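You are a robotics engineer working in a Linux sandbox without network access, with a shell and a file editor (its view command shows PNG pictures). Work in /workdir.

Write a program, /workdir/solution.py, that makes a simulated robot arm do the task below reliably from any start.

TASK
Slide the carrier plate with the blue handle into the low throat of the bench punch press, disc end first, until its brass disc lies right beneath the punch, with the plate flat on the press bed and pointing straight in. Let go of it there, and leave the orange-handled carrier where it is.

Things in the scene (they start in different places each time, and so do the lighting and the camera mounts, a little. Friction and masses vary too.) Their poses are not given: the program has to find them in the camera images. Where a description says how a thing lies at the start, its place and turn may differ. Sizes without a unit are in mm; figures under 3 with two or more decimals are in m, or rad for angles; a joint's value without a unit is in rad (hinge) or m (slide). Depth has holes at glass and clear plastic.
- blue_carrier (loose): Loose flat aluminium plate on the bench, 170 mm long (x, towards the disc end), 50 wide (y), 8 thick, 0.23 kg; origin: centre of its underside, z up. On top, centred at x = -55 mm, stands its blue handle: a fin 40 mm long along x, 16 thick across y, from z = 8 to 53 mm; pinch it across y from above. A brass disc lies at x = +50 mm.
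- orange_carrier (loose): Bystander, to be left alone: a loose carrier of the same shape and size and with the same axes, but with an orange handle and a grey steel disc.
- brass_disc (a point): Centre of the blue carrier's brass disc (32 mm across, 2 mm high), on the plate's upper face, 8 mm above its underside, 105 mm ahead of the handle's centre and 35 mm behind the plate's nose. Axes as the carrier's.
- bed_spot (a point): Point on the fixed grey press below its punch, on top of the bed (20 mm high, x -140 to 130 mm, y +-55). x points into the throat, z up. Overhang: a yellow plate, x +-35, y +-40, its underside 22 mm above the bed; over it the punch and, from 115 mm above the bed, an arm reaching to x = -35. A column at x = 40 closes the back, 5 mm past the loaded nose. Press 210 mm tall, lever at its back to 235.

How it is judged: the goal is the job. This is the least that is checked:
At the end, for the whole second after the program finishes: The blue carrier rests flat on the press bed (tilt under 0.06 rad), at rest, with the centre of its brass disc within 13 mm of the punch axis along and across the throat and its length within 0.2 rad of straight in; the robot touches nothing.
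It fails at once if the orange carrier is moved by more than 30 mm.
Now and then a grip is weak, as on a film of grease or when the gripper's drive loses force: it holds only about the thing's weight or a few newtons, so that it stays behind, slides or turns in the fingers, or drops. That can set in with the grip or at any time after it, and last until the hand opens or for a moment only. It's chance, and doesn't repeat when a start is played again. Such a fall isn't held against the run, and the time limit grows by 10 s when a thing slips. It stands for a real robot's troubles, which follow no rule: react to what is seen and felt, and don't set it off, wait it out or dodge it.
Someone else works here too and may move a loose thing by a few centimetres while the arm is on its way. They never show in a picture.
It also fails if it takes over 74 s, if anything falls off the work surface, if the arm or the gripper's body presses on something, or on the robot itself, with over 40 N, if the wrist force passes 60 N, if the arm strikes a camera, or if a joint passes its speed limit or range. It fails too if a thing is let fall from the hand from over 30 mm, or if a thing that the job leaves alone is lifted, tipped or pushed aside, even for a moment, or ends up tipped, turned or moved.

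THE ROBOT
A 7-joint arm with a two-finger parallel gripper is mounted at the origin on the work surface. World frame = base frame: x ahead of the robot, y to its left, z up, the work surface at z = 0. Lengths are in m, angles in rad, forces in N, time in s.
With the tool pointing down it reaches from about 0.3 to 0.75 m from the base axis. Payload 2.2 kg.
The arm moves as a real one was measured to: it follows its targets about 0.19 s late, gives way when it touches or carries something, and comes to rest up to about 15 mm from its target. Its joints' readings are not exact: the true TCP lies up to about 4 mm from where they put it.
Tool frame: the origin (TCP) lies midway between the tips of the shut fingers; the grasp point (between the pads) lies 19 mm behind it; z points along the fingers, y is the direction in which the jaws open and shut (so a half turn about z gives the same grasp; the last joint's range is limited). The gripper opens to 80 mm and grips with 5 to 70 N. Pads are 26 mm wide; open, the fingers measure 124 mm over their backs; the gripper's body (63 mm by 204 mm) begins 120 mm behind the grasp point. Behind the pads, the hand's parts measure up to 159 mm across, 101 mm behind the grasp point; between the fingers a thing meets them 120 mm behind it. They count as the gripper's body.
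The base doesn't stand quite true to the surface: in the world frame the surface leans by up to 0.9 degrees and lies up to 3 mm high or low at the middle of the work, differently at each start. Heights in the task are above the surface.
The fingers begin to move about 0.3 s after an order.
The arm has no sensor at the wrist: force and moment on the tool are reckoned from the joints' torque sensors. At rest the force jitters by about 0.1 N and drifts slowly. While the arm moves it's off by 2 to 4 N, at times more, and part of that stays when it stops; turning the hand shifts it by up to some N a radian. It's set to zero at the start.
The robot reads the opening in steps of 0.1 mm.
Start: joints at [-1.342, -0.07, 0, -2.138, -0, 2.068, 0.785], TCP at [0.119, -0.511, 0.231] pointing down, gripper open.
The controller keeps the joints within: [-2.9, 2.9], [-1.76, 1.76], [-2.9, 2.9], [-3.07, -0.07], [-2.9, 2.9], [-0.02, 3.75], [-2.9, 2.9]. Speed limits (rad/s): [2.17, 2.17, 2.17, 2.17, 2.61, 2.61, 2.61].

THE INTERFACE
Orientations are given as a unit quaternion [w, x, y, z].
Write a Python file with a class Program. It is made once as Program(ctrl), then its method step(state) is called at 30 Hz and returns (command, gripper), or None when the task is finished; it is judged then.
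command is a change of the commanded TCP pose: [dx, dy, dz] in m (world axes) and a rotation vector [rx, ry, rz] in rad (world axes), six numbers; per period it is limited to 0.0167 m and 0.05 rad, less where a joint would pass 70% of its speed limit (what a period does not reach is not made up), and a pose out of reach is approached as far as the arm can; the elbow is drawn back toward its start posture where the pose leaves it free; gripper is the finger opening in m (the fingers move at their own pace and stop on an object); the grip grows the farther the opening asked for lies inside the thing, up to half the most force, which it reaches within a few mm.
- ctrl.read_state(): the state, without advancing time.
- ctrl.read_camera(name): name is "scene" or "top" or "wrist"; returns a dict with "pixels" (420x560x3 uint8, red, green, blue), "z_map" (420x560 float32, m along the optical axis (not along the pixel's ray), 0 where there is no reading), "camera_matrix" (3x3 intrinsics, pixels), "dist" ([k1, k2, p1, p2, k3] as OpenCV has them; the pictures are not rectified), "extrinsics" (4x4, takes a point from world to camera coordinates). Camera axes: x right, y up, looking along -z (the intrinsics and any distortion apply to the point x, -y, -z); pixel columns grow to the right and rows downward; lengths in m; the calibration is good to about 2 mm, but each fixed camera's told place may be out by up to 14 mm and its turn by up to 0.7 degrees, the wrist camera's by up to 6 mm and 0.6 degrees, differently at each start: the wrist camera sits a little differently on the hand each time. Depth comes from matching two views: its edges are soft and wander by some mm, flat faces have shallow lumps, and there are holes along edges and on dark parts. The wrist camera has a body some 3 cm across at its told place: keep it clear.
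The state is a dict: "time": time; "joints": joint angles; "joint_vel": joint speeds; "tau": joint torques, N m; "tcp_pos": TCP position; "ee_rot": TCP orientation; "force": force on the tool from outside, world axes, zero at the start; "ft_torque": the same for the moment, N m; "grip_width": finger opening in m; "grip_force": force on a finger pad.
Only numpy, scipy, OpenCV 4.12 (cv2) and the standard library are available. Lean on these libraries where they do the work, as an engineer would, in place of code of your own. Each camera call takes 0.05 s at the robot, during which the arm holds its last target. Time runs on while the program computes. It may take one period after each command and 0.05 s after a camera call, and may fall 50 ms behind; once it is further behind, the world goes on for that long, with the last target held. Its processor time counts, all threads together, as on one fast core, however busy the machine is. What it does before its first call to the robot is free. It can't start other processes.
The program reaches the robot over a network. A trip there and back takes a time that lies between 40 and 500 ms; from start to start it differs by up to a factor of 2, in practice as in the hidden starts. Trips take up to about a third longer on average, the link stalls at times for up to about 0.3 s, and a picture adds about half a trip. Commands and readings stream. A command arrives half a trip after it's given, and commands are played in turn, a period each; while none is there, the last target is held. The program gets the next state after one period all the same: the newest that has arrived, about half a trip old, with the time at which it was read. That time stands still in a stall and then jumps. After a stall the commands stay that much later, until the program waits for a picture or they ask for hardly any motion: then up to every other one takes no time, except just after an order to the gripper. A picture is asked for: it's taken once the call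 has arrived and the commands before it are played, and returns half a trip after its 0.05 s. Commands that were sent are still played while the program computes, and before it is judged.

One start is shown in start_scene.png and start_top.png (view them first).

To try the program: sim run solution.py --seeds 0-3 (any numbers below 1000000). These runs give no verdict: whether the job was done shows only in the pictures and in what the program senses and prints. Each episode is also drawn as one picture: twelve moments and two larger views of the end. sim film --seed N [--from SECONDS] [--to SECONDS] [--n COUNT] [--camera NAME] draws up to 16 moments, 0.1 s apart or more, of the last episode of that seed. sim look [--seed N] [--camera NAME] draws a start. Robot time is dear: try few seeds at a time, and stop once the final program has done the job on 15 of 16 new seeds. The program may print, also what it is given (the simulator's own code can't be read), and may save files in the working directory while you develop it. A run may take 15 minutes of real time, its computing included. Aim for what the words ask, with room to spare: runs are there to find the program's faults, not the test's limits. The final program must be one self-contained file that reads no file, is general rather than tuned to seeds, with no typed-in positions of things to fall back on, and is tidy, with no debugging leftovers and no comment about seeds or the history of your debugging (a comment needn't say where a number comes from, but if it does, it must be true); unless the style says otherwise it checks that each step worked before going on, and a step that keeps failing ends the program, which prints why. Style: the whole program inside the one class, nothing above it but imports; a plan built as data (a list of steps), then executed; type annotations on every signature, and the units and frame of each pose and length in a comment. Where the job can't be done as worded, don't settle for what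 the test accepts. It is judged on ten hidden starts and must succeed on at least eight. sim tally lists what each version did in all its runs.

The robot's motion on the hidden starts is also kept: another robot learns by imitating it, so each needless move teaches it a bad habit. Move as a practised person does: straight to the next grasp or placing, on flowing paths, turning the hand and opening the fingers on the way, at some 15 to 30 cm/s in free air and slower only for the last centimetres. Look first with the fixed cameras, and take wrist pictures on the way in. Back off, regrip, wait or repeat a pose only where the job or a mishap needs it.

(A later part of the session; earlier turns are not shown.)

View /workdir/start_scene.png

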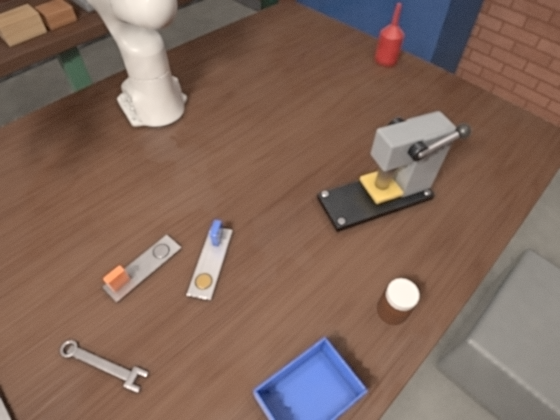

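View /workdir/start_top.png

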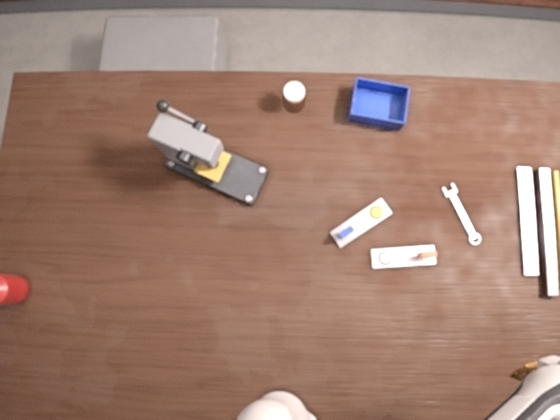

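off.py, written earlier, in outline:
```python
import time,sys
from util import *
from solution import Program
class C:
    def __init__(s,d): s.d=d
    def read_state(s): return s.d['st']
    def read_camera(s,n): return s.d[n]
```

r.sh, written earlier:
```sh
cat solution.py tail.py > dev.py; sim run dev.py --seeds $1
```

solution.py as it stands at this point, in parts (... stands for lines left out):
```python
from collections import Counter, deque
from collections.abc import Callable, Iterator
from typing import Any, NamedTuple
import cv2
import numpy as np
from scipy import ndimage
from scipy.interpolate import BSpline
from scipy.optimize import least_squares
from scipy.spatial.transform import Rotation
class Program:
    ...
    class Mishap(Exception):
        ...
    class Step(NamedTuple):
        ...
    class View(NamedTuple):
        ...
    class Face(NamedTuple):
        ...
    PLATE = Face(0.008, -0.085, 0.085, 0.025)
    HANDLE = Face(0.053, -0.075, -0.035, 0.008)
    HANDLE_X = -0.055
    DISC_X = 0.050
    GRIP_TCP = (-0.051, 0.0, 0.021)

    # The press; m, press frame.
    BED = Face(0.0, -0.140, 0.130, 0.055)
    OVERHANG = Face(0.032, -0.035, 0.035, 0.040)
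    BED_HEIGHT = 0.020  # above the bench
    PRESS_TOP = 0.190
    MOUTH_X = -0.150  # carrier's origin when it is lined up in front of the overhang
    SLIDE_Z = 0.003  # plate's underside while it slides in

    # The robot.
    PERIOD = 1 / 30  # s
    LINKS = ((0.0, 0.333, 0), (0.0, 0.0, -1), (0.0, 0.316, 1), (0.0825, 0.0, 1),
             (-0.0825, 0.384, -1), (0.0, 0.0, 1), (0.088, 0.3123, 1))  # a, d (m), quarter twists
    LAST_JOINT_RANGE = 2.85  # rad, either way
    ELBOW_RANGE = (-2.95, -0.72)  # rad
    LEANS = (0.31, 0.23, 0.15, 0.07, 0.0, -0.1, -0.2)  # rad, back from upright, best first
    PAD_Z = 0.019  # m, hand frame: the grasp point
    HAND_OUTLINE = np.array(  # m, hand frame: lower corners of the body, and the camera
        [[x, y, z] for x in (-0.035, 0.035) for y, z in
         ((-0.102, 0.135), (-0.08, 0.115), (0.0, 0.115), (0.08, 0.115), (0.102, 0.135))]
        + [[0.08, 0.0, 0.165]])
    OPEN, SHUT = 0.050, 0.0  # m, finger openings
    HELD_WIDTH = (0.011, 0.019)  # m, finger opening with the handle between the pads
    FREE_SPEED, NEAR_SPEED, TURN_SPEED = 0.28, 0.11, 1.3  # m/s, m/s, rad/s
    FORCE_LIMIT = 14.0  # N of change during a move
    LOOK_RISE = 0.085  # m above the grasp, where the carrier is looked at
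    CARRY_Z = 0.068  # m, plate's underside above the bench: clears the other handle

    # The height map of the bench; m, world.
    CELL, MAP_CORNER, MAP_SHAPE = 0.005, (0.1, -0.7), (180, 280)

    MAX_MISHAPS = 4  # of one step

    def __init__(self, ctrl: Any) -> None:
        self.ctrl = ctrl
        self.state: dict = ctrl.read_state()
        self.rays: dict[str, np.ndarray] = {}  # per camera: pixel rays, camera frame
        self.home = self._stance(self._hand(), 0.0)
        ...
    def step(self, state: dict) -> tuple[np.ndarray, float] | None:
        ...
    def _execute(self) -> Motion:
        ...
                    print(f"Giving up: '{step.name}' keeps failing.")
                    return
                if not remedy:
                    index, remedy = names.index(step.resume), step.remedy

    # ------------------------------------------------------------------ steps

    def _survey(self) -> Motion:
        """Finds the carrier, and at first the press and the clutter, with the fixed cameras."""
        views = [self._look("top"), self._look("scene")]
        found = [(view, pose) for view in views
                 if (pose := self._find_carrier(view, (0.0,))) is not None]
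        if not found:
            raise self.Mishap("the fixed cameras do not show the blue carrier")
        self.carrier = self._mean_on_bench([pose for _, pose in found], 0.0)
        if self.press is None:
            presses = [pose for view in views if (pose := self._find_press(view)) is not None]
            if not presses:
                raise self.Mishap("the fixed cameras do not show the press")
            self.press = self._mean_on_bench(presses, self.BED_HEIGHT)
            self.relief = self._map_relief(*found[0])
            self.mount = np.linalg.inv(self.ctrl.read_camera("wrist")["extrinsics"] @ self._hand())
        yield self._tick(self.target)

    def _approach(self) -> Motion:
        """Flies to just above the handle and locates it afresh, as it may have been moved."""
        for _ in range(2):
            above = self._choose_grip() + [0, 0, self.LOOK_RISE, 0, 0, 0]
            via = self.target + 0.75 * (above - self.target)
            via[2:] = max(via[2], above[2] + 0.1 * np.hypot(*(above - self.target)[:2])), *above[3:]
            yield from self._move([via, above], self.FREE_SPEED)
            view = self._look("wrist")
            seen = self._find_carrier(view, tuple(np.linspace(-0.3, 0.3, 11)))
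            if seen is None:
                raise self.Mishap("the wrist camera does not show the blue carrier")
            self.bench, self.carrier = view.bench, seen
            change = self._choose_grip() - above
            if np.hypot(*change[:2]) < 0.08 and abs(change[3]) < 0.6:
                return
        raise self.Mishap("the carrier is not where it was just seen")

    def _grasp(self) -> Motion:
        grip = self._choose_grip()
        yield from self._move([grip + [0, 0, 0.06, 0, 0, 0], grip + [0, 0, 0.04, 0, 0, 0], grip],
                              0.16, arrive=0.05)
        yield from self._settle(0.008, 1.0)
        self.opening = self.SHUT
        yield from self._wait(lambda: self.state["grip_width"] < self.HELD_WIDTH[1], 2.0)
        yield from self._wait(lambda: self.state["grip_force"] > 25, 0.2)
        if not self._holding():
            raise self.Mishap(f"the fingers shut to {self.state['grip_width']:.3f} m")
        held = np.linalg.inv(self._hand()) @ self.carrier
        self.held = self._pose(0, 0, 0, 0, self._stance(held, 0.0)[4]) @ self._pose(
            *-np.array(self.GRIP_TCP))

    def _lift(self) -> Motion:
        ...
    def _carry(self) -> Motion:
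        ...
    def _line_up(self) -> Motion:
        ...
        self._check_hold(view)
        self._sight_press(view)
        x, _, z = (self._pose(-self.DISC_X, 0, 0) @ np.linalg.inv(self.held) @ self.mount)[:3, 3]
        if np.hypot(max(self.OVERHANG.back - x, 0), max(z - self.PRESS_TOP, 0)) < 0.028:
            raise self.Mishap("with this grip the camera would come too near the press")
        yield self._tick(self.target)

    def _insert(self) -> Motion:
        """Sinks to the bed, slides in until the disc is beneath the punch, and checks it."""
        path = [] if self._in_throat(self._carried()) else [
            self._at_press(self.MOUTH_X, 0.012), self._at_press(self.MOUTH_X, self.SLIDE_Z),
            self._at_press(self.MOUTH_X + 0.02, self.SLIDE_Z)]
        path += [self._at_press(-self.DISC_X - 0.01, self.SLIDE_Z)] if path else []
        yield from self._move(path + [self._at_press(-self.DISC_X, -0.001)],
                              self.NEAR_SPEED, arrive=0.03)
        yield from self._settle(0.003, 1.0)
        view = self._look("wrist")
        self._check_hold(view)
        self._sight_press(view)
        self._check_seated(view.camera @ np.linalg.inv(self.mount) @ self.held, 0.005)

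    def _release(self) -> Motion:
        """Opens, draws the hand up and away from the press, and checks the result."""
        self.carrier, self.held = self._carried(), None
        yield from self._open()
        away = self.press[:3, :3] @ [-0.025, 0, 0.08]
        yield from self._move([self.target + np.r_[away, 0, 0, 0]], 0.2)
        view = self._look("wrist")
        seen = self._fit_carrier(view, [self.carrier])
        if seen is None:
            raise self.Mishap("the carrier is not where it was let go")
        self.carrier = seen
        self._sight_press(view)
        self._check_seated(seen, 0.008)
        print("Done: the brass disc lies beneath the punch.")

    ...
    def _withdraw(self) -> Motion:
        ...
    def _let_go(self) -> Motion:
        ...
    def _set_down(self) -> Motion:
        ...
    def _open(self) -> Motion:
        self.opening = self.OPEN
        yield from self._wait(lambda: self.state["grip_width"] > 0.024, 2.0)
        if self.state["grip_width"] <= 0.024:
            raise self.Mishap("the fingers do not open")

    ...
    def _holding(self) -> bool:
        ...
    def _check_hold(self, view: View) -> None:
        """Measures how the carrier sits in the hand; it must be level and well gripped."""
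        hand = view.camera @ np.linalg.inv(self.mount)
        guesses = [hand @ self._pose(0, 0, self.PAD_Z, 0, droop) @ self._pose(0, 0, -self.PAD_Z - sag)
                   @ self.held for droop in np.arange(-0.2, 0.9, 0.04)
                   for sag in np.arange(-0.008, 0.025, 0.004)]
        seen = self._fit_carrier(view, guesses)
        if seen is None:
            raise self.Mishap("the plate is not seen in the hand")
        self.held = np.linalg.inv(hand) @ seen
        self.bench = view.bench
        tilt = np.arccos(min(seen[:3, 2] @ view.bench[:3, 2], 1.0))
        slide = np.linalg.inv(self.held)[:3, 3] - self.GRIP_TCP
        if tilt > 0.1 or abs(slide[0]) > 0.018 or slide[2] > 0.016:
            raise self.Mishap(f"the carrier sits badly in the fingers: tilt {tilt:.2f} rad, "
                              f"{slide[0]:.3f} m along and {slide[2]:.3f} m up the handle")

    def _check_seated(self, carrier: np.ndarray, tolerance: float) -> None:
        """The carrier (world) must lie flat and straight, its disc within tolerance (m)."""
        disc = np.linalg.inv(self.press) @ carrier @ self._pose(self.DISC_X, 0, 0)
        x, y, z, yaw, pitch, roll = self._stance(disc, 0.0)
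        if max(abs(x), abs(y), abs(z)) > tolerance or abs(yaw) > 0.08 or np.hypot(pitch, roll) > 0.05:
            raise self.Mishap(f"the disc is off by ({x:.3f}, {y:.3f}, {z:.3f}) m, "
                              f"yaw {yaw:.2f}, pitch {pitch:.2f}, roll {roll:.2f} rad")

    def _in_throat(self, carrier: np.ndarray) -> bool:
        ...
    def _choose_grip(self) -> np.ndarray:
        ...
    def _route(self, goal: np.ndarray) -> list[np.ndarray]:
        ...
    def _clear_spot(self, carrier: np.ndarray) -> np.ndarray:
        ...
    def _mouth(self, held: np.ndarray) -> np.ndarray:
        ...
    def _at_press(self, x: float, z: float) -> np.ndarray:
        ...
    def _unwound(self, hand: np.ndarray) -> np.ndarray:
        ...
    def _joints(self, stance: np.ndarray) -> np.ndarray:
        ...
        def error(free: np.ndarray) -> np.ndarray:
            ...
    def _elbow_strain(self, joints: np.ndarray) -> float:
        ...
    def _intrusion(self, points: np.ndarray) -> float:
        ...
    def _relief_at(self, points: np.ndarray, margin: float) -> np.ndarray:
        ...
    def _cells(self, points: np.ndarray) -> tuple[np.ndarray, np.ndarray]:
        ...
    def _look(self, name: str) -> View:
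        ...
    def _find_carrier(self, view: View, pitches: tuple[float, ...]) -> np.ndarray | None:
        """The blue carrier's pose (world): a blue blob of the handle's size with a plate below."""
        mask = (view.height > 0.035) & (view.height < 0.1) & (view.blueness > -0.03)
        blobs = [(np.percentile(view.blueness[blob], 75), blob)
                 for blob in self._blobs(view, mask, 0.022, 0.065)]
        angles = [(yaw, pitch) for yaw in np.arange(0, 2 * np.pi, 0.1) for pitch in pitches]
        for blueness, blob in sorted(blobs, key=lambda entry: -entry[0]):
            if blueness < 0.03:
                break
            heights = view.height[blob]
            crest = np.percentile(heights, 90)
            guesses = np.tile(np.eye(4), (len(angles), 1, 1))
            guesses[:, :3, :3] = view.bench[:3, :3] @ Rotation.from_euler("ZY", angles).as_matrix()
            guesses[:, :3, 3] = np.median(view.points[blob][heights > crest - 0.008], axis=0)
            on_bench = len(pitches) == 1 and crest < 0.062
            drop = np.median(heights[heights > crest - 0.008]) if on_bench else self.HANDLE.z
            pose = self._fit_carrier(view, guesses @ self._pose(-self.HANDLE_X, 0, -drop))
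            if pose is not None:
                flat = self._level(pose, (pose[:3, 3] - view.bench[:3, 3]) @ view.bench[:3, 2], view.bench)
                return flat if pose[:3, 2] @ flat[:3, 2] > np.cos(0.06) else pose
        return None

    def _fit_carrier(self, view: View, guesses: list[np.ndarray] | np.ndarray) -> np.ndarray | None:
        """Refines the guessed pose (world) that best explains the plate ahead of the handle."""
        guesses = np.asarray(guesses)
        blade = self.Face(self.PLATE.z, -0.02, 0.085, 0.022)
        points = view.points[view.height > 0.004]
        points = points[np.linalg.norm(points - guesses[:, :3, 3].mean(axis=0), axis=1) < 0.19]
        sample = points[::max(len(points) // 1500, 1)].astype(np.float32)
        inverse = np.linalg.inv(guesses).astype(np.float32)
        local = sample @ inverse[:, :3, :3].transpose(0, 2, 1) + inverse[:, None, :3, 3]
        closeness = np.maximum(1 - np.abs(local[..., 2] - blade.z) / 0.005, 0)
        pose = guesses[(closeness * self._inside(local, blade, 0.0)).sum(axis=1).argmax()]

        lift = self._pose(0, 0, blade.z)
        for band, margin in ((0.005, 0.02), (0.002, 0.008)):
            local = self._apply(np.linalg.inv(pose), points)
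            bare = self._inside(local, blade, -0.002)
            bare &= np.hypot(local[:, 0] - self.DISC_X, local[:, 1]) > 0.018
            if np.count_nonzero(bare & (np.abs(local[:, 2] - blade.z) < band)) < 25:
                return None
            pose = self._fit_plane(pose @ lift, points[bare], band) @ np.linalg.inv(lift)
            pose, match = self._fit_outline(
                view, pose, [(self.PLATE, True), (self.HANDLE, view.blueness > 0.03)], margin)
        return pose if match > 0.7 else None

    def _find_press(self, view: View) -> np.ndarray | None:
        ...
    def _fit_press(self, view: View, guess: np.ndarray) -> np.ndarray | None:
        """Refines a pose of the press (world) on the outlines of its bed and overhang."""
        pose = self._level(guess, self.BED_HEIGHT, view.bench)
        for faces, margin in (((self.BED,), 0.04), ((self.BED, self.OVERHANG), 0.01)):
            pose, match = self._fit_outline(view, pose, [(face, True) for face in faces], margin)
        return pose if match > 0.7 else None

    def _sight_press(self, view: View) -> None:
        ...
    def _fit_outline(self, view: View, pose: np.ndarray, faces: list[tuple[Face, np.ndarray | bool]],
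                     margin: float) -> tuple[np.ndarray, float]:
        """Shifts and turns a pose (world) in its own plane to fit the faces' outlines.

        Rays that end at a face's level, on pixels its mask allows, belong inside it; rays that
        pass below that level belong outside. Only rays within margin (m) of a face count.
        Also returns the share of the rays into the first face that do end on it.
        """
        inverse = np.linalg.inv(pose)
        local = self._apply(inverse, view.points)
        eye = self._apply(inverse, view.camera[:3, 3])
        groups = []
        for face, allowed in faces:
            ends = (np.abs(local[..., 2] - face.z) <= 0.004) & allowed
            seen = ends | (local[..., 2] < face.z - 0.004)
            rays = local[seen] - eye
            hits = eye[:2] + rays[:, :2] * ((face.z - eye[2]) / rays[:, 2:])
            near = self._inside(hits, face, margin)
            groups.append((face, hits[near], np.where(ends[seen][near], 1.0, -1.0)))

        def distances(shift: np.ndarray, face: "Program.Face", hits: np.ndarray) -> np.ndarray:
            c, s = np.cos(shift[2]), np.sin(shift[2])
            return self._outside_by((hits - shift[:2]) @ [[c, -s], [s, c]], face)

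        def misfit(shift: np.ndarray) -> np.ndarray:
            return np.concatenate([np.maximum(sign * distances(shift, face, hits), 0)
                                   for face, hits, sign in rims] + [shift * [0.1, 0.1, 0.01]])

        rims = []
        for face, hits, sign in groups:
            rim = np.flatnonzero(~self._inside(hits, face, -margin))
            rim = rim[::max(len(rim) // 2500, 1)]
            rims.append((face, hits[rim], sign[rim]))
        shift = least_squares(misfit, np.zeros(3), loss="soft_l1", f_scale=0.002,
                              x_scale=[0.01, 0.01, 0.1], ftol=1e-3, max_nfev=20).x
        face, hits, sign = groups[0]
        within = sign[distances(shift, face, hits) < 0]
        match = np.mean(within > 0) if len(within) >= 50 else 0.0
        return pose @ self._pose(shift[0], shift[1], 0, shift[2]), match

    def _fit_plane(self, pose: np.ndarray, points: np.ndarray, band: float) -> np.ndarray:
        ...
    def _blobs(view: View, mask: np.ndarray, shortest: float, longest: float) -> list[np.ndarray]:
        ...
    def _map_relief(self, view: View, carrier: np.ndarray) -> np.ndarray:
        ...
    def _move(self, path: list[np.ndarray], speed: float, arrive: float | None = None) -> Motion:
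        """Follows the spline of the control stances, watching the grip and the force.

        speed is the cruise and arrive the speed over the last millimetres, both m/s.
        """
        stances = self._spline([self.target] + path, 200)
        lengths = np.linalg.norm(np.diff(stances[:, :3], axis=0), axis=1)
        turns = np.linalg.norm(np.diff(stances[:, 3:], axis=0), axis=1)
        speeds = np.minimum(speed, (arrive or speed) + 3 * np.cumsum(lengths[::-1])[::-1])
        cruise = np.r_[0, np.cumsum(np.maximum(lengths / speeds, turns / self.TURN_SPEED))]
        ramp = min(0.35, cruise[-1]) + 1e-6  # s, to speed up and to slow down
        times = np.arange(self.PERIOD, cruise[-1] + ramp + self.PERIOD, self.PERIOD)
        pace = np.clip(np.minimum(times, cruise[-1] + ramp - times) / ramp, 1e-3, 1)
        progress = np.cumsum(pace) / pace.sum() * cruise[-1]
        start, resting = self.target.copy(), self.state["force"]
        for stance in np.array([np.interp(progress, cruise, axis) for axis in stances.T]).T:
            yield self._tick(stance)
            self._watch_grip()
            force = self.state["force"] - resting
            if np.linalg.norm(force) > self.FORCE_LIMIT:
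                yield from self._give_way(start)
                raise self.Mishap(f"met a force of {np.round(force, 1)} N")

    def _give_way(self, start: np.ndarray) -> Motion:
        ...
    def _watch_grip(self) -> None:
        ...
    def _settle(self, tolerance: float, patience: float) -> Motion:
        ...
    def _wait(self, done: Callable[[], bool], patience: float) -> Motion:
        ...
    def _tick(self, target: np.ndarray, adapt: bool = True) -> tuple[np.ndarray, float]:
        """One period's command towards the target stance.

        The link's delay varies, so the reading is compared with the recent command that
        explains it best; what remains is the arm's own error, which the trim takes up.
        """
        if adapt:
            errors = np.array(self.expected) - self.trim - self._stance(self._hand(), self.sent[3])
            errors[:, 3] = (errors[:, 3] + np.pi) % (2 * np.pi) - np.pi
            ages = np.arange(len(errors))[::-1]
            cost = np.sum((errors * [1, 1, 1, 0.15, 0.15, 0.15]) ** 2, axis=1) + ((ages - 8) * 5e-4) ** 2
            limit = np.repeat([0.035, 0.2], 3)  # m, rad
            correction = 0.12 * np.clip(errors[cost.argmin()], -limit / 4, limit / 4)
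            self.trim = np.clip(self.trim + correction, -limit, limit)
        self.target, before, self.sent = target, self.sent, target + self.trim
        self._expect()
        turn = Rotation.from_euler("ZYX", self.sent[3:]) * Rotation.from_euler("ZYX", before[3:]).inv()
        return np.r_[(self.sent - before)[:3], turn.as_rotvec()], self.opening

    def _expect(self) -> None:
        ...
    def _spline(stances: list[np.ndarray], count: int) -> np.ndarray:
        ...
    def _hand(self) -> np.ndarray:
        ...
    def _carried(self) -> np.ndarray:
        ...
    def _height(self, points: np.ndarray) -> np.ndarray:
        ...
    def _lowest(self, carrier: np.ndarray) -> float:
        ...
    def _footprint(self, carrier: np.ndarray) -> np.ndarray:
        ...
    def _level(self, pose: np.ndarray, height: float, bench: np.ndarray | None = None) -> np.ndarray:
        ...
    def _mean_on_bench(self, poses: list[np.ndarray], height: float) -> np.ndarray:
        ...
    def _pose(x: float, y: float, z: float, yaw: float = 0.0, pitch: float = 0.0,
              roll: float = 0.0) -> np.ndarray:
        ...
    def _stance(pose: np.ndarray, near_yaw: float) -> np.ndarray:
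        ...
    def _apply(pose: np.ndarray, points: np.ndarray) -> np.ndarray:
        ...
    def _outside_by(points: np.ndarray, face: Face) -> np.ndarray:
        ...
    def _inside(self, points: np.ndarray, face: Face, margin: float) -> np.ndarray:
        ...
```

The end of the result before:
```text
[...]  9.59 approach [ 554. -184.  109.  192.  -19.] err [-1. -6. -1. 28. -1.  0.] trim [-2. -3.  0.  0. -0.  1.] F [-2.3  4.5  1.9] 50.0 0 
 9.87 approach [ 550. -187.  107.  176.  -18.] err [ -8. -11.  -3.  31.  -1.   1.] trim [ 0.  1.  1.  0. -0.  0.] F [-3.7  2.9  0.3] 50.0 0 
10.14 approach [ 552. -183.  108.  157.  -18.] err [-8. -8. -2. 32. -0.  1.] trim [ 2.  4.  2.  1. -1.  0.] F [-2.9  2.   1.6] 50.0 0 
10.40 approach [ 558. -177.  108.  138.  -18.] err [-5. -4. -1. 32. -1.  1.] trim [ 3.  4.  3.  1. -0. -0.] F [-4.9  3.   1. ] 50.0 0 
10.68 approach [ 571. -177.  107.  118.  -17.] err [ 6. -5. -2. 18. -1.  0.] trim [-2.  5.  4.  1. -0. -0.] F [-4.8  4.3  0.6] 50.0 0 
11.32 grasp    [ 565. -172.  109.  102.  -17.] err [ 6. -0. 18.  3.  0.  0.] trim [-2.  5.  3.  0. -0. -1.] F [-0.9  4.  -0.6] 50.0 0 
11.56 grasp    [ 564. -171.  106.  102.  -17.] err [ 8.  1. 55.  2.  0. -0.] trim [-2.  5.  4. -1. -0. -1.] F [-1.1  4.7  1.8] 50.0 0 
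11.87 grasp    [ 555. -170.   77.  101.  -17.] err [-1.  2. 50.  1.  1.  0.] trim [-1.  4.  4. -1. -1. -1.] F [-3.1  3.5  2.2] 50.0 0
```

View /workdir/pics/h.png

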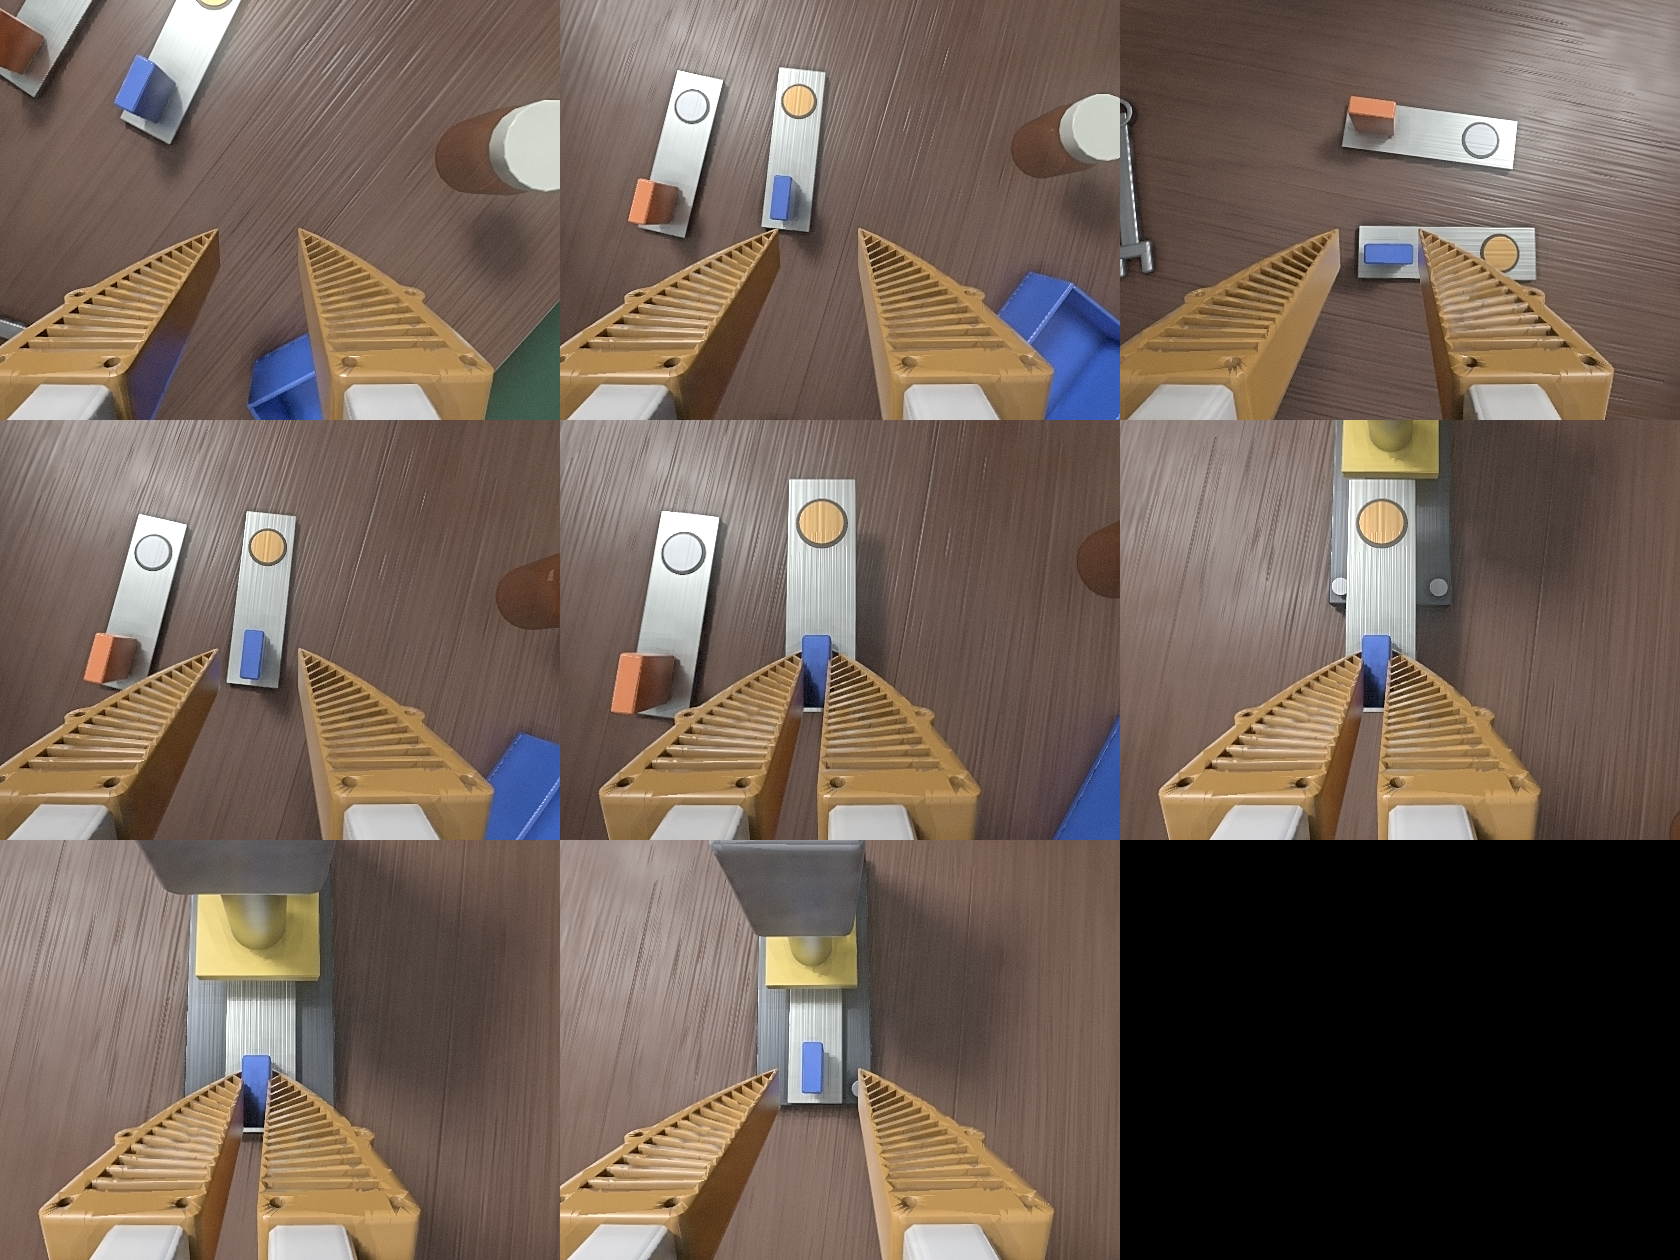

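```bash
cd /workdir; cat > dbg.py <<'E'
from off import *
log,pics=pickle.load(open(f'log/{sys.argv[1]}.pkl','rb'));ims=[]
class Q(Program):
    def _fit_outline(s,*a):
        r=super()._fit_outline(*a);print('     ',s._stance(r[0],0),round(r[1],2));return r
for n,c,s,k in pics:
    if n=='wrist' and len(sys.argv)<3: continue
    p=Q(C({'st':s,n:c}));v=p._look(n);print(n,s['time']);a=p._find_carrier(v,(0.,) if n!='wrist' else tuple(np.linspace(-.3,.3,11)));im=c['pixels'][...,::-1].copy()
    if a is not None: draw(p,c,a,[p.PLATE,p.HANDLE],im)
    ims.append(im)
ims+=[ims[0]*0]*(-len(ims)%3)
cv2.imwrite('pics/h.png',np.vstack([np.hstack(ims[i:i+3]) for i in range(0,len(ims),3)]))
E
python3 dbg.py a221c
```

View /workdir/pics/h.png

```text
top 0.2083
      [ 0.534 -0.099 -0.008  1.835 -0.001 -0.013] 0.93
      [ 0.535 -0.099 -0.008  1.824 -0.001 -0.016] 0.93
scene 0.5833
      [ 0.878 -0.238 -0.015  2.656 -0.031  0.004] 0.95
      [ 0.88  -0.239 -0.015  2.657 -0.026  0.002] 0.95
top 6.7083
scene 6.9833
      [ 0.505 -0.193 -0.013 -2.869 -0.135 -0.066] 0.68
      [ 0.503 -0.193 -0.015 -2.876 -0.163 -0.062] 0.75
```

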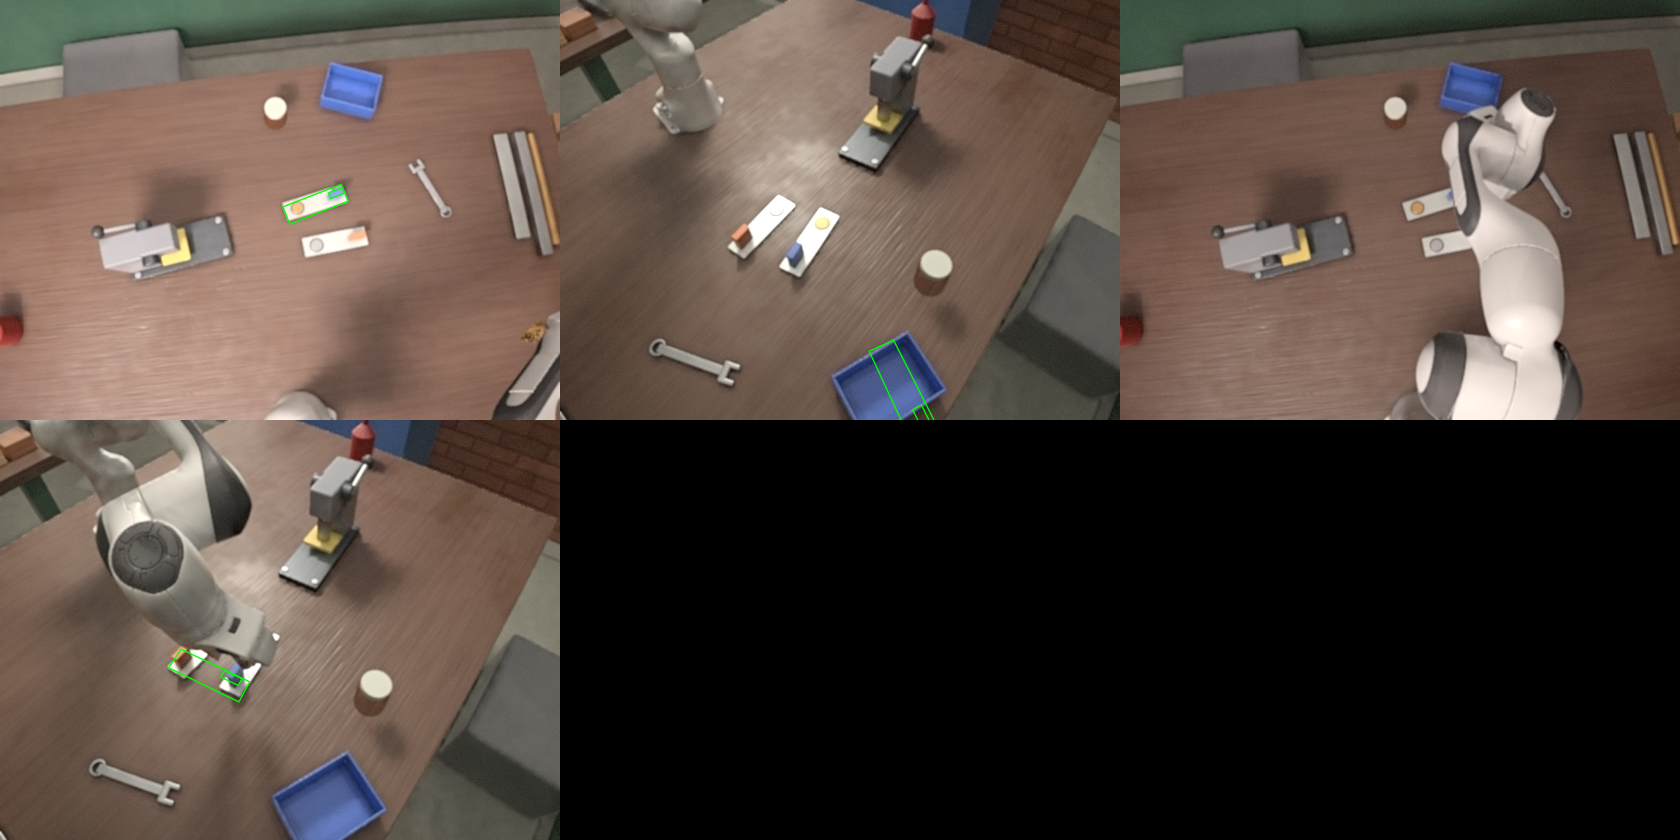

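```bash
cd /workdir; cat > ed.py <<'E'
def edit(*pairs):
    s=open('/workdir/solution.py').read()
    for a,b in pairs:
        assert s.count(a)==1,(s.count(a),a)
        s=s.replace(a,b)
    open('/workdir/solution.py','w').write(s)
def method(name,new):
    import re
    s=open('/workdir/solution.py').read()
    i=s.index(f'    def {name}(');m=re.search(r'\n\n    (def |@|# ---)',s[i:]);j=i+m.start()+1 if m else len(s)
    open('/workdir/solution.py','w').write(s[:i]+new.strip('\n')+'\n'+s[j:])
E
python3 - <<'E'
from ed import *
method('_find_carrier','''
    def _find_carrier(self, view: View, pitches: np.ndarray) -> np.ndarray | None:
        """The blue carrier's pose (world): a blue blob of the handle's size with a plate below.

        pitches (rad) are the slopes at which the plate may lie.
        """
        mask = (view.height > 0.035) & (view.height < 0.1) & (view.blueness > -0.03)
        angles = [(yaw, pitch) for yaw in np.arange(0, 2 * np.pi, 0.1) for pitch in pitches]
        guesses = np.tile(np.eye(4), (len(angles), 1, 1))
        guesses[:, :3, :3] = view.bench[:3, :3] @ Rotation.from_euler("ZY", angles).as_matrix()
        pose, best_match = None, self.MIN_MATCH
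        for blob in self._blobs(view, mask, 0.022, 0.065):
            if np.percentile(view.blueness[blob], 75) < 0.03:
                continue
            crest = blob & (view.height > np.percentile(view.height[blob], 90) - 0.005)
            guesses[:, :3, 3] = np.median(view.points[crest], axis=0)
            drop = min(np.median(view.height[crest]), self.HANDLE.z)
            fitted, match = self._fit_carrier(view, guesses @ self._pose(-self.HANDLE_X, 0, -drop))
            if match > best_match:
                pose, best_match = fitted, match
        if pose is None:
            return None
        flat = self._level(pose, (pose[:3, 3] - view.bench[:3, 3]) @ view.bench[:3, 2], view.bench)
        return flat if pose[:3, 2] @ flat[:3, 2] > np.cos(0.06) else pose
''')
method('_survey','''
    def _survey(self) -> Motion:
        """Finds the carrier, and at first the press and the clutter, with the fixed cameras."""
        views = [self._look("top"), self._look("scene")]
        found = [(view, pose) for view in views
                 if (pose := self._find_carrier(view, np.zeros(1))) is not None]
        if not found:
            raise self.Mishap("the fixed cameras do not show the blue carrier")
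        self.carrier = self._consensus([pose for _, pose in found], 0.0)
        if self.press is None:
            presses = [pose for view in views if (pose := self._find_press(view)) is not None]
            if not presses:
                raise self.Mishap("the fixed cameras do not show the press")
            self.press = self._consensus(presses, self.BED_HEIGHT)
            self.relief = self._map_relief(*found[0])
            self.mount = np.linalg.inv(self.ctrl.read_camera("wrist")["extrinsics"] @ self._hand())
        yield self._tick(self.target)
''')
method('_mean_on_bench','''
    def _consensus(self, poses: list[np.ndarray], height: float) -> np.ndarray:
        """The mean of the poses (world) that agree with the first, level at a height (m)."""
        stances = np.array([self._stance(pose, self._stance(poses[0], 0.0)[3]) for pose in poses])
        agree = np.all(np.abs(stances - stances[0])[:, [0, 1, 3]] < [0.06, 0.06, 0.3], axis=1)
        return self._level(self._pose(*stances[agree].mean(axis=0)), height)
''')
method('_insert','''
    def _insert(self) -> Motion:
        """Sinks to the bed and slides in until the disc is beneath the punch."""
        path = [self._at_press(-self.DISC_X, -0.001)]
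        if not self._in_throat(self._carried()):
            path[:0] = [self._at_press(self.MOUTH_X, 0.015), self._at_press(self.MOUTH_X, self.SLIDE_Z),
                        self._at_press(self.MOUTH_X + 0.02, self.SLIDE_Z)]
        yield from self._move(path, self.SLIDE_SPEED, arrive=0.03)
        yield from self._settle(0.004, 1.0)
        self._check_seated(self._carried(), 0.007)
''')
edit(('tuple(np.linspace(-0.3, 0.3, 11))','np.linspace(-0.3, 0.3, 11)'),
('''        yield from self._settle(0.008, 1.0)
''',''),
('FREE_SPEED, NEAR_SPEED, TURN_SPEED = 0.28, 0.11, 1.3','FREE_SPEED, SLIDE_SPEED, TURN_SPEED = 0.28, 0.09, 1.3'),
('SLIDE_Z = 0.003','SLIDE_Z = 0.001'),
('FORCE_LIMIT = 14.0  # N of change during a move','FORCE_LIMIT = 12.0  # N above the force\'s slow drift'),
('''    MAX_MISHAPS = 4''','''    MIN_MATCH = 0.72  # overlap of a fitted outline with what is seen
    MAX_MISHAPS = 4'''),
('''        seen = self._fit_carrier(view, [self.carrier])
        if seen is None:''','''        seen, match = self._fit_carrier(view, [self.carrier])
        if match < self.MIN_MATCH:'''),
('''        seen = self._fit_carrier(view, guesses)
        if seen is None:''','''        seen, match = self._fit_carrier(view, guesses)
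        if match < self.MIN_MATCH:'''),
('''guesses: list[np.ndarray] | np.ndarray) -> np.ndarray | None:
        """Refines the guessed pose (world) that best explains the plate ahead of the handle."""''','''guesses: list | np.ndarray) -> tuple[np.ndarray, float]:
        """Refines the guessed pose (world) that best explains the plate; gives it and its match."""'''),
('points = view.points[view.height > 0.004]','metal = view.blueness < 0.15\n        points = view.points[(view.height > 0.004) & metal]'),
('''< 25:
                return None''','''< 25:
                return pose, 0.0'''),
('[(self.PLATE, True), (self.HANDLE, view.blueness > 0.03)], margin)\n        return pose if match > 0.7 else None','[(self.PLATE, metal), (self.HANDLE, view.blueness > 0.03)], margin)\n        return pose, match'),
('return pose if match > 0.7 else None','return pose if match > self.MIN_MATCH else None'),
('Also returns the share of the rays into the first face that do end on it.','Also returns the match: the first face\'s overlap with the rays that end at its level.'),
('''        within = sign[distances(shift, face, hits) < 0]
        match = np.mean(within > 0) if len(within) >= 50 else 0.0
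''','''        within = distances(shift, face, hits) < 0
        match = np.sum(within & (sign > 0)) / max(np.sum(within | (sign > 0)), 200)
'''),
('''            force = self.state["force"] - resting
''','''            force = self.state["force"] - resting
            resting = resting + 0.025 * force
'''),
('''        yield from self._wait(lambda: self.state["grip_width"] > 0.024, 2.0)
        if self.state["grip_width"] <= 0.024:''','''        yield from self._wait(lambda: self.state["grip_width"] > self.HELD_WIDTH[1], 2.0)
        if self.state["grip_width"] <= self.HELD_WIDTH[1]:'''),
('''            correction = 0.12 * np.clip(errors[cost.argmin()], -limit / 4, limit / 4)
            self.trim = np.clip(self.trim + correction, -limit, limit)
''','''            match = max(cost.argmin(), 1)
            speed = np.linalg.norm((self.expected[match] - self.expected[match - 1]) * scale) / self.PERIOD
            gain = 0.16 / (1 + (speed / 0.13) ** 4)
            self.trim = np.clip(self.trim + gain * np.clip(errors[match], -limit / 3, limit / 3), -limit, limit)
'''),
('''            cost = np.sum((errors * [1, 1, 1, 0.15, 0.15, 0.15]) ** 2, axis=1)''','''            scale = np.repeat([1.0, 0.15], 3)  # m for each m, and for each rad
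            cost = np.sum((errors * scale) ** 2, axis=1)'''),
('''which the trim takes up.
''','''which the trim takes up.
        At speed that error is mostly passing, so the trim then hardly adapts.
'''),
)
E
sed -i "s/(0.,) if n!='wrist' else tuple(np.linspace(-.3,.3,11))/np.zeros(1) if n!='wrist' else np.linspace(-.3,.3,11)/" dbg.py; python3 dbg.py a221c all
cat > o2.py <<'E'
from off import *
import glob
class Q(Program):
    def _fit_outline(s,v,p,f,m):
        r=super()._fit_outline(v,p,f,m)
        if m<.015: print('P' if f[0][0]==s.BED else 'c',round(r[1],2),end=' ')
        return r
S=[pickle.load(open(f,'rb')) for f in sorted(glob.glob('data/*.pkl'))]
for f in glob.glob('log/?????.pkl'):
    l,p=pickle.load(open(f,'rb'));S.append({'st':p[0][2],'top':p[0][1],'scene':p[1][1],'f':f})
for d in S:
    p=Q(C(d));r=[]
    for n in('top','scene'):
        v=p._look(n);r.append([p._find_carrier(v,np.zeros(1)),p._find_press(v)]);print('|',end=' ')
    print(d.get('f',''),[None if a is None or b is None else (p._stance(np.linalg.inv(a)@b,0))[[0,1,3]] for a,b in zip(*r)])
E
python3 o2.py
```

```text
top 0.2083
      [ 0.534 -0.099 -0.008  1.837 -0.003 -0.014] 0.8
      [ 0.535 -0.099 -0.008  1.824 -0.001 -0.014] 0.84
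scene 0.5833
      [ 0.554 -0.115 -0.008  1.752 -0.023  0.055] 0.92
      [ 0.554 -0.115 -0.007  1.748 -0.021  0.066] 0.91
      [ 0.922 -0.246 -0.011  1.797  0.021  0.02 ] 0.06
wrist 1.125
wrist 4.8583
      [ 0.551 -0.121  0.002  1.742  0.018  0.02 ] 0.96
      [ 0.552 -0.121  0.002  1.752  0.013  0.009] 0.97
wrist 6.2917
      [ 0.547 -0.122  0.002  1.745  0.012  0.036] 0.96
      [ 0.548 -0.122  0.002  1.749  0.012  0.017] 0.96
top 6.7083
scene 6.9833
      [ 0.498 -0.141  0.008 -2.679 -0.032 -0.014] 0.07
wrist 9.0083
      [ 0.556 -0.122  0.003  1.746  0.028 -0.038] 0.93
      [ 0.556 -0.122  0.002  1.741  0.02   0.004] 0.95
wrist 11.05
      [ 0.547 -0.122  0.002  1.763  0.009  0.   ] 0.95
      [ 0.546 -0.122  0.002  1.745  0.009  0.017] 0.96
wrist 14.3
wrist 15.9333
wrist 18.375
      [ 0.478  0.21   0.022  1.624 -0.002  0.014] 0.9
      [0.477 0.21  0.022 1.669 0.005 0.012] 0.95
wrist 20.075
      [ 0.479  0.21   0.022  1.656 -0.006  0.017] 0.91
      [0.478 0.209 0.022 1.684 0.004 0.012] 0.95
Traceback (most recent call last):
  File "/workdir/o2.py", line 10, in <module>
    l,p=pickle.load(open(f,'rb'));S.append({'st':p[0][2],'top':p[0][1],'scene':p[1][1],'f':f})
                                                 ~^^^
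IndexError: list index out of range
```

```bash
cd /workdir; mv log/probe.pkl log/probe2.pkl; python3 o2.py
```

```text
c 0.83 P 0.88 | c 0.9 P 0.36 P 0.93 |  [array([ 0.014,  0.002, -0.014]), array([-0.004,  0.014,  0.033])]
c 0.75 P 0.85 | c 0.9 P 0.94 |  [array([0.008, 0.008, 0.039]), array([-0.007,  0.002,  0.054])]
c 0.84 P 0.87 | c 0.91 P 0.94 |  [array([-0.02 , -0.014, -0.076]), array([-0.019, -0.01 ,  0.016])]
c 0.77 P 0.87 | c 0.93 P 0.94 |  [array([-0.   , -0.015, -0.082]), array([0.007, 0.004, 0.063])]
c 0.84 P 0.81 | c 0.92 P 0.31 P 0.94 |  [array([-0.009, -0.005,  0.022]), array([0.007, 0.006, 0.021])]
c 0.81 P 0.86 | c 0.93 P 0.28 P 0.94 |  [array([-0.003, -0.008,  0.021]), array([-0.002, -0.   ,  0.052])]
c 0.82 P 0.84 | c 0.88 P 0.95 |  [array([ 0.005, -0.005,  0.033]), array([-0.   , -0.001,  0.029])]
c 0.75 P 0.87 | c 0.92 P 0.91 |  [array([ 0.002, -0.003, -0.011]), array([-0.007,  0.006,  0.086])]
c 0.83 P 0.88 | c 0.89 P 0.35 P 0.94 | log/8b418.pkl [array([ 0.014,  0.003, -0.002]), array([-0.005,  0.014,  0.033])]
c 0.84 P 0.87 | c 0.91 P 0.94 | log/a221c.pkl [array([-0.02 , -0.014, -0.076]), array([-0.018, -0.01 ,  0.008])]
c 0.75 P 0.85 | c 0.91 P 0.39 P 0.95 | log/49e59.pkl [array([0.008, 0.008, 0.013]), array([-0.007,  0.002,  0.046])]
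```

```bash
cd /workdir; python3 - <<'E'
from ed import *
edit(('MIN_MATCH = 0.72','MIN_MATCH = 0.62'),('abs(yaw) > 0.08 or np.hypot(pitch, roll) > 0.05','abs(yaw) > 0.1 or np.hypot(pitch, roll) > 0.055'))
E
sh r.sh 3,14,23,31
```

```text
seed 3: ran (16.38 s, 0.53 s of it while the program computed)
  peaks (forces smoothed over 0.04 s; joint_speed as a share of its limit): {'wrist_N': 4.22, 'joint_speed': 0.58}; upsets: ['blue_carrier was moved 25 mm at 4.1 s']
  printed:
      hold lift [ -54.   -0.   19.    5. -162.   -3.]
      hold line up [ -54.   -0.   19.    4. -161.   -4.]
      seated [ -0.2   1.4   2.5  -6.2 -10.9  -1.8]
      seated [  0.2  -4.8  -0.  -18.1  -2.7   0.4]
    Done: the brass disc lies beneath the punch.
      log aa362 survey@0.0 approach@1.3 grasp@5.5 lift@7.7 carry@8.8 line up@10.3 insert@10.8 release@13.1
seed 14: ran (23.29 s, 0.5 s of it while the program computed)
  peaks (forces smoothed over 0.04 s; joint_speed as a share of its limit): {'wrist_N': 5.22, 'joint_speed': 0.71}
  printed:
      hold lift [ -49.    1.   24.   27. -321.   -7.]
      hold line up [ -49.    1.   24.   29. -321.   -7.]
      seated [ -1.3  -3.6   3.8 -22.5 -18.4   1.9]
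      seated [  -1.4  -13.9    0.4 -107.2   -5.9    2.1]
    14.6 s, release: the disc is off by (-0.001, -0.014, 0.000) m, yaw -0.11, pitch -0.01, roll 0.00 rad
      hold line up [ -54.    1.   25.    4. -306.   -2.]
      seated [  2.8 -13.2   1.3 -58.6 -11.4 -14.3]
    19.1 s, insert: the disc is off by (0.003, -0.013, 0.001) m, yaw -0.06, pitch -0.01, roll -0.01 rad
      hold line up [ -54.   -0.   26.   39. -312.   -6.]
      seated [  2.6  -9.5   0.2 -70.3  -3.9  -5.4]
    19.8 s, insert: the disc is off by (0.003, -0.009, 0.000) m, yaw -0.07, pitch -0.00, roll -0.01 rad
      hold line up [ -53.    0.   26.   19. -308.  -10.]
      seated [  2.4  -5.2   0.3 -41.4  -5.    1.5]
      seated [ 1.9 -2.1  0.5 -9.6 -6.2  3.9]
    Done: the brass disc lies beneath the punch.
      log 7c5ad survey@0.0 approach@1.1 grasp@4.2 lift@6.2 carry@7.2 line up@10.2 insert@10.6 release@12.9 approach@14.6 grasp@15.1 lift@17.3 carry@17.3 line up@17.3 insert@17.8 line up@19.1 insert@19.4 line up@19.8 insert@20.1 release@20.1
seed 23: ran (26.28 s, 0.68 s of it while the program computed)
  peaks (forces smoothed over 0.04 s; joint_speed as a share of its limit): {'wrist_N': 4.39, 'joint_speed': 0.51}; upsets: ['blue_carrier was moved 27 mm at 4.9 s']
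  printed:
      hold lift [ -48.    1.   19.   -6. -172.    6.]
      hold line up [ -48.    1.   19.   -8. -172.    8.]
      seated [ -1.   -0.6   3.2  -8.3 -19.3  -1.1]
      seated [  1.4 -10.9   0.1 -38.4  -3.9  -0.3]
    17.3 s, release: the disc is off by (0.001, -0.011, 0.000) m, yaw -0.04, pitch -0.00, roll -0.00 rad
      hold line up [ -51.   -1.   26.   75. -304.   -5.]
      seated [  3.   -7.6  -3.1 -14.6  -7.7  -9.2]
    21.8 s, insert: the disc is off by (0.003, -0.008, -0.003) m, yaw -0.01, pitch -0.01, roll -0.01 rad
      hold line up [ -52.    1.   22.   20. -306.  -12.]
      seated [ 2.5  1.3 -0.3 39.5 -4.4  9.3]
      seated [ 0.1  4.6  0.3 39.5 -8.1  0.9]
    Done: the brass disc lies beneath the punch.
      log 10caf survey@0.0 approach@1.4 grasp@6.2 lift@8.6 carry@9.8 line up@12.2 insert@12.7 release@15.1 approach@17.3 grasp@17.9 lift@20.0 carry@20.0 line up@20.0 insert@20.4 line up@21.8 insert@22.4 release@23.0
seed 31: ran (16.95 s, 0.47 s of it while the program computed)
  peaks (forces smoothed over 0.04 s; joint_speed as a share of its limit): {'wrist_N': 3.53, 'joint_speed': 0.52}; upsets: ['blue_carrier was moved 18 mm at 4.8 s']
  printed:
      hold lift [ -52.    5.   24.    5. -300.    9.]
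      hold line up [ -52.    5.   24.    2. -301.    7.]
      seated [-2.3  1.2  2.2 -5.4 -8.6 -1.7]
      seated [-0.7 -4.8  0.2 -5.2 -4.8 -5.2]
    Done: the brass disc lies beneath the punch.
      log a08f5 survey@0.0 approach@1.1 grasp@5.8 lift@7.9 carry@8.9 line up@11.0 insert@11.4 release@13.7
seed 3 drawn, picture: /workdir/pics/film_17_3.png
seed 14 drawn, picture: /workdir/pics/film_17_14.png
seed 23 drawn, picture: /workdir/pics/film_17_23.png
seed 31 drawn, picture: /workdir/pics/film_17_31.png
4 run
```

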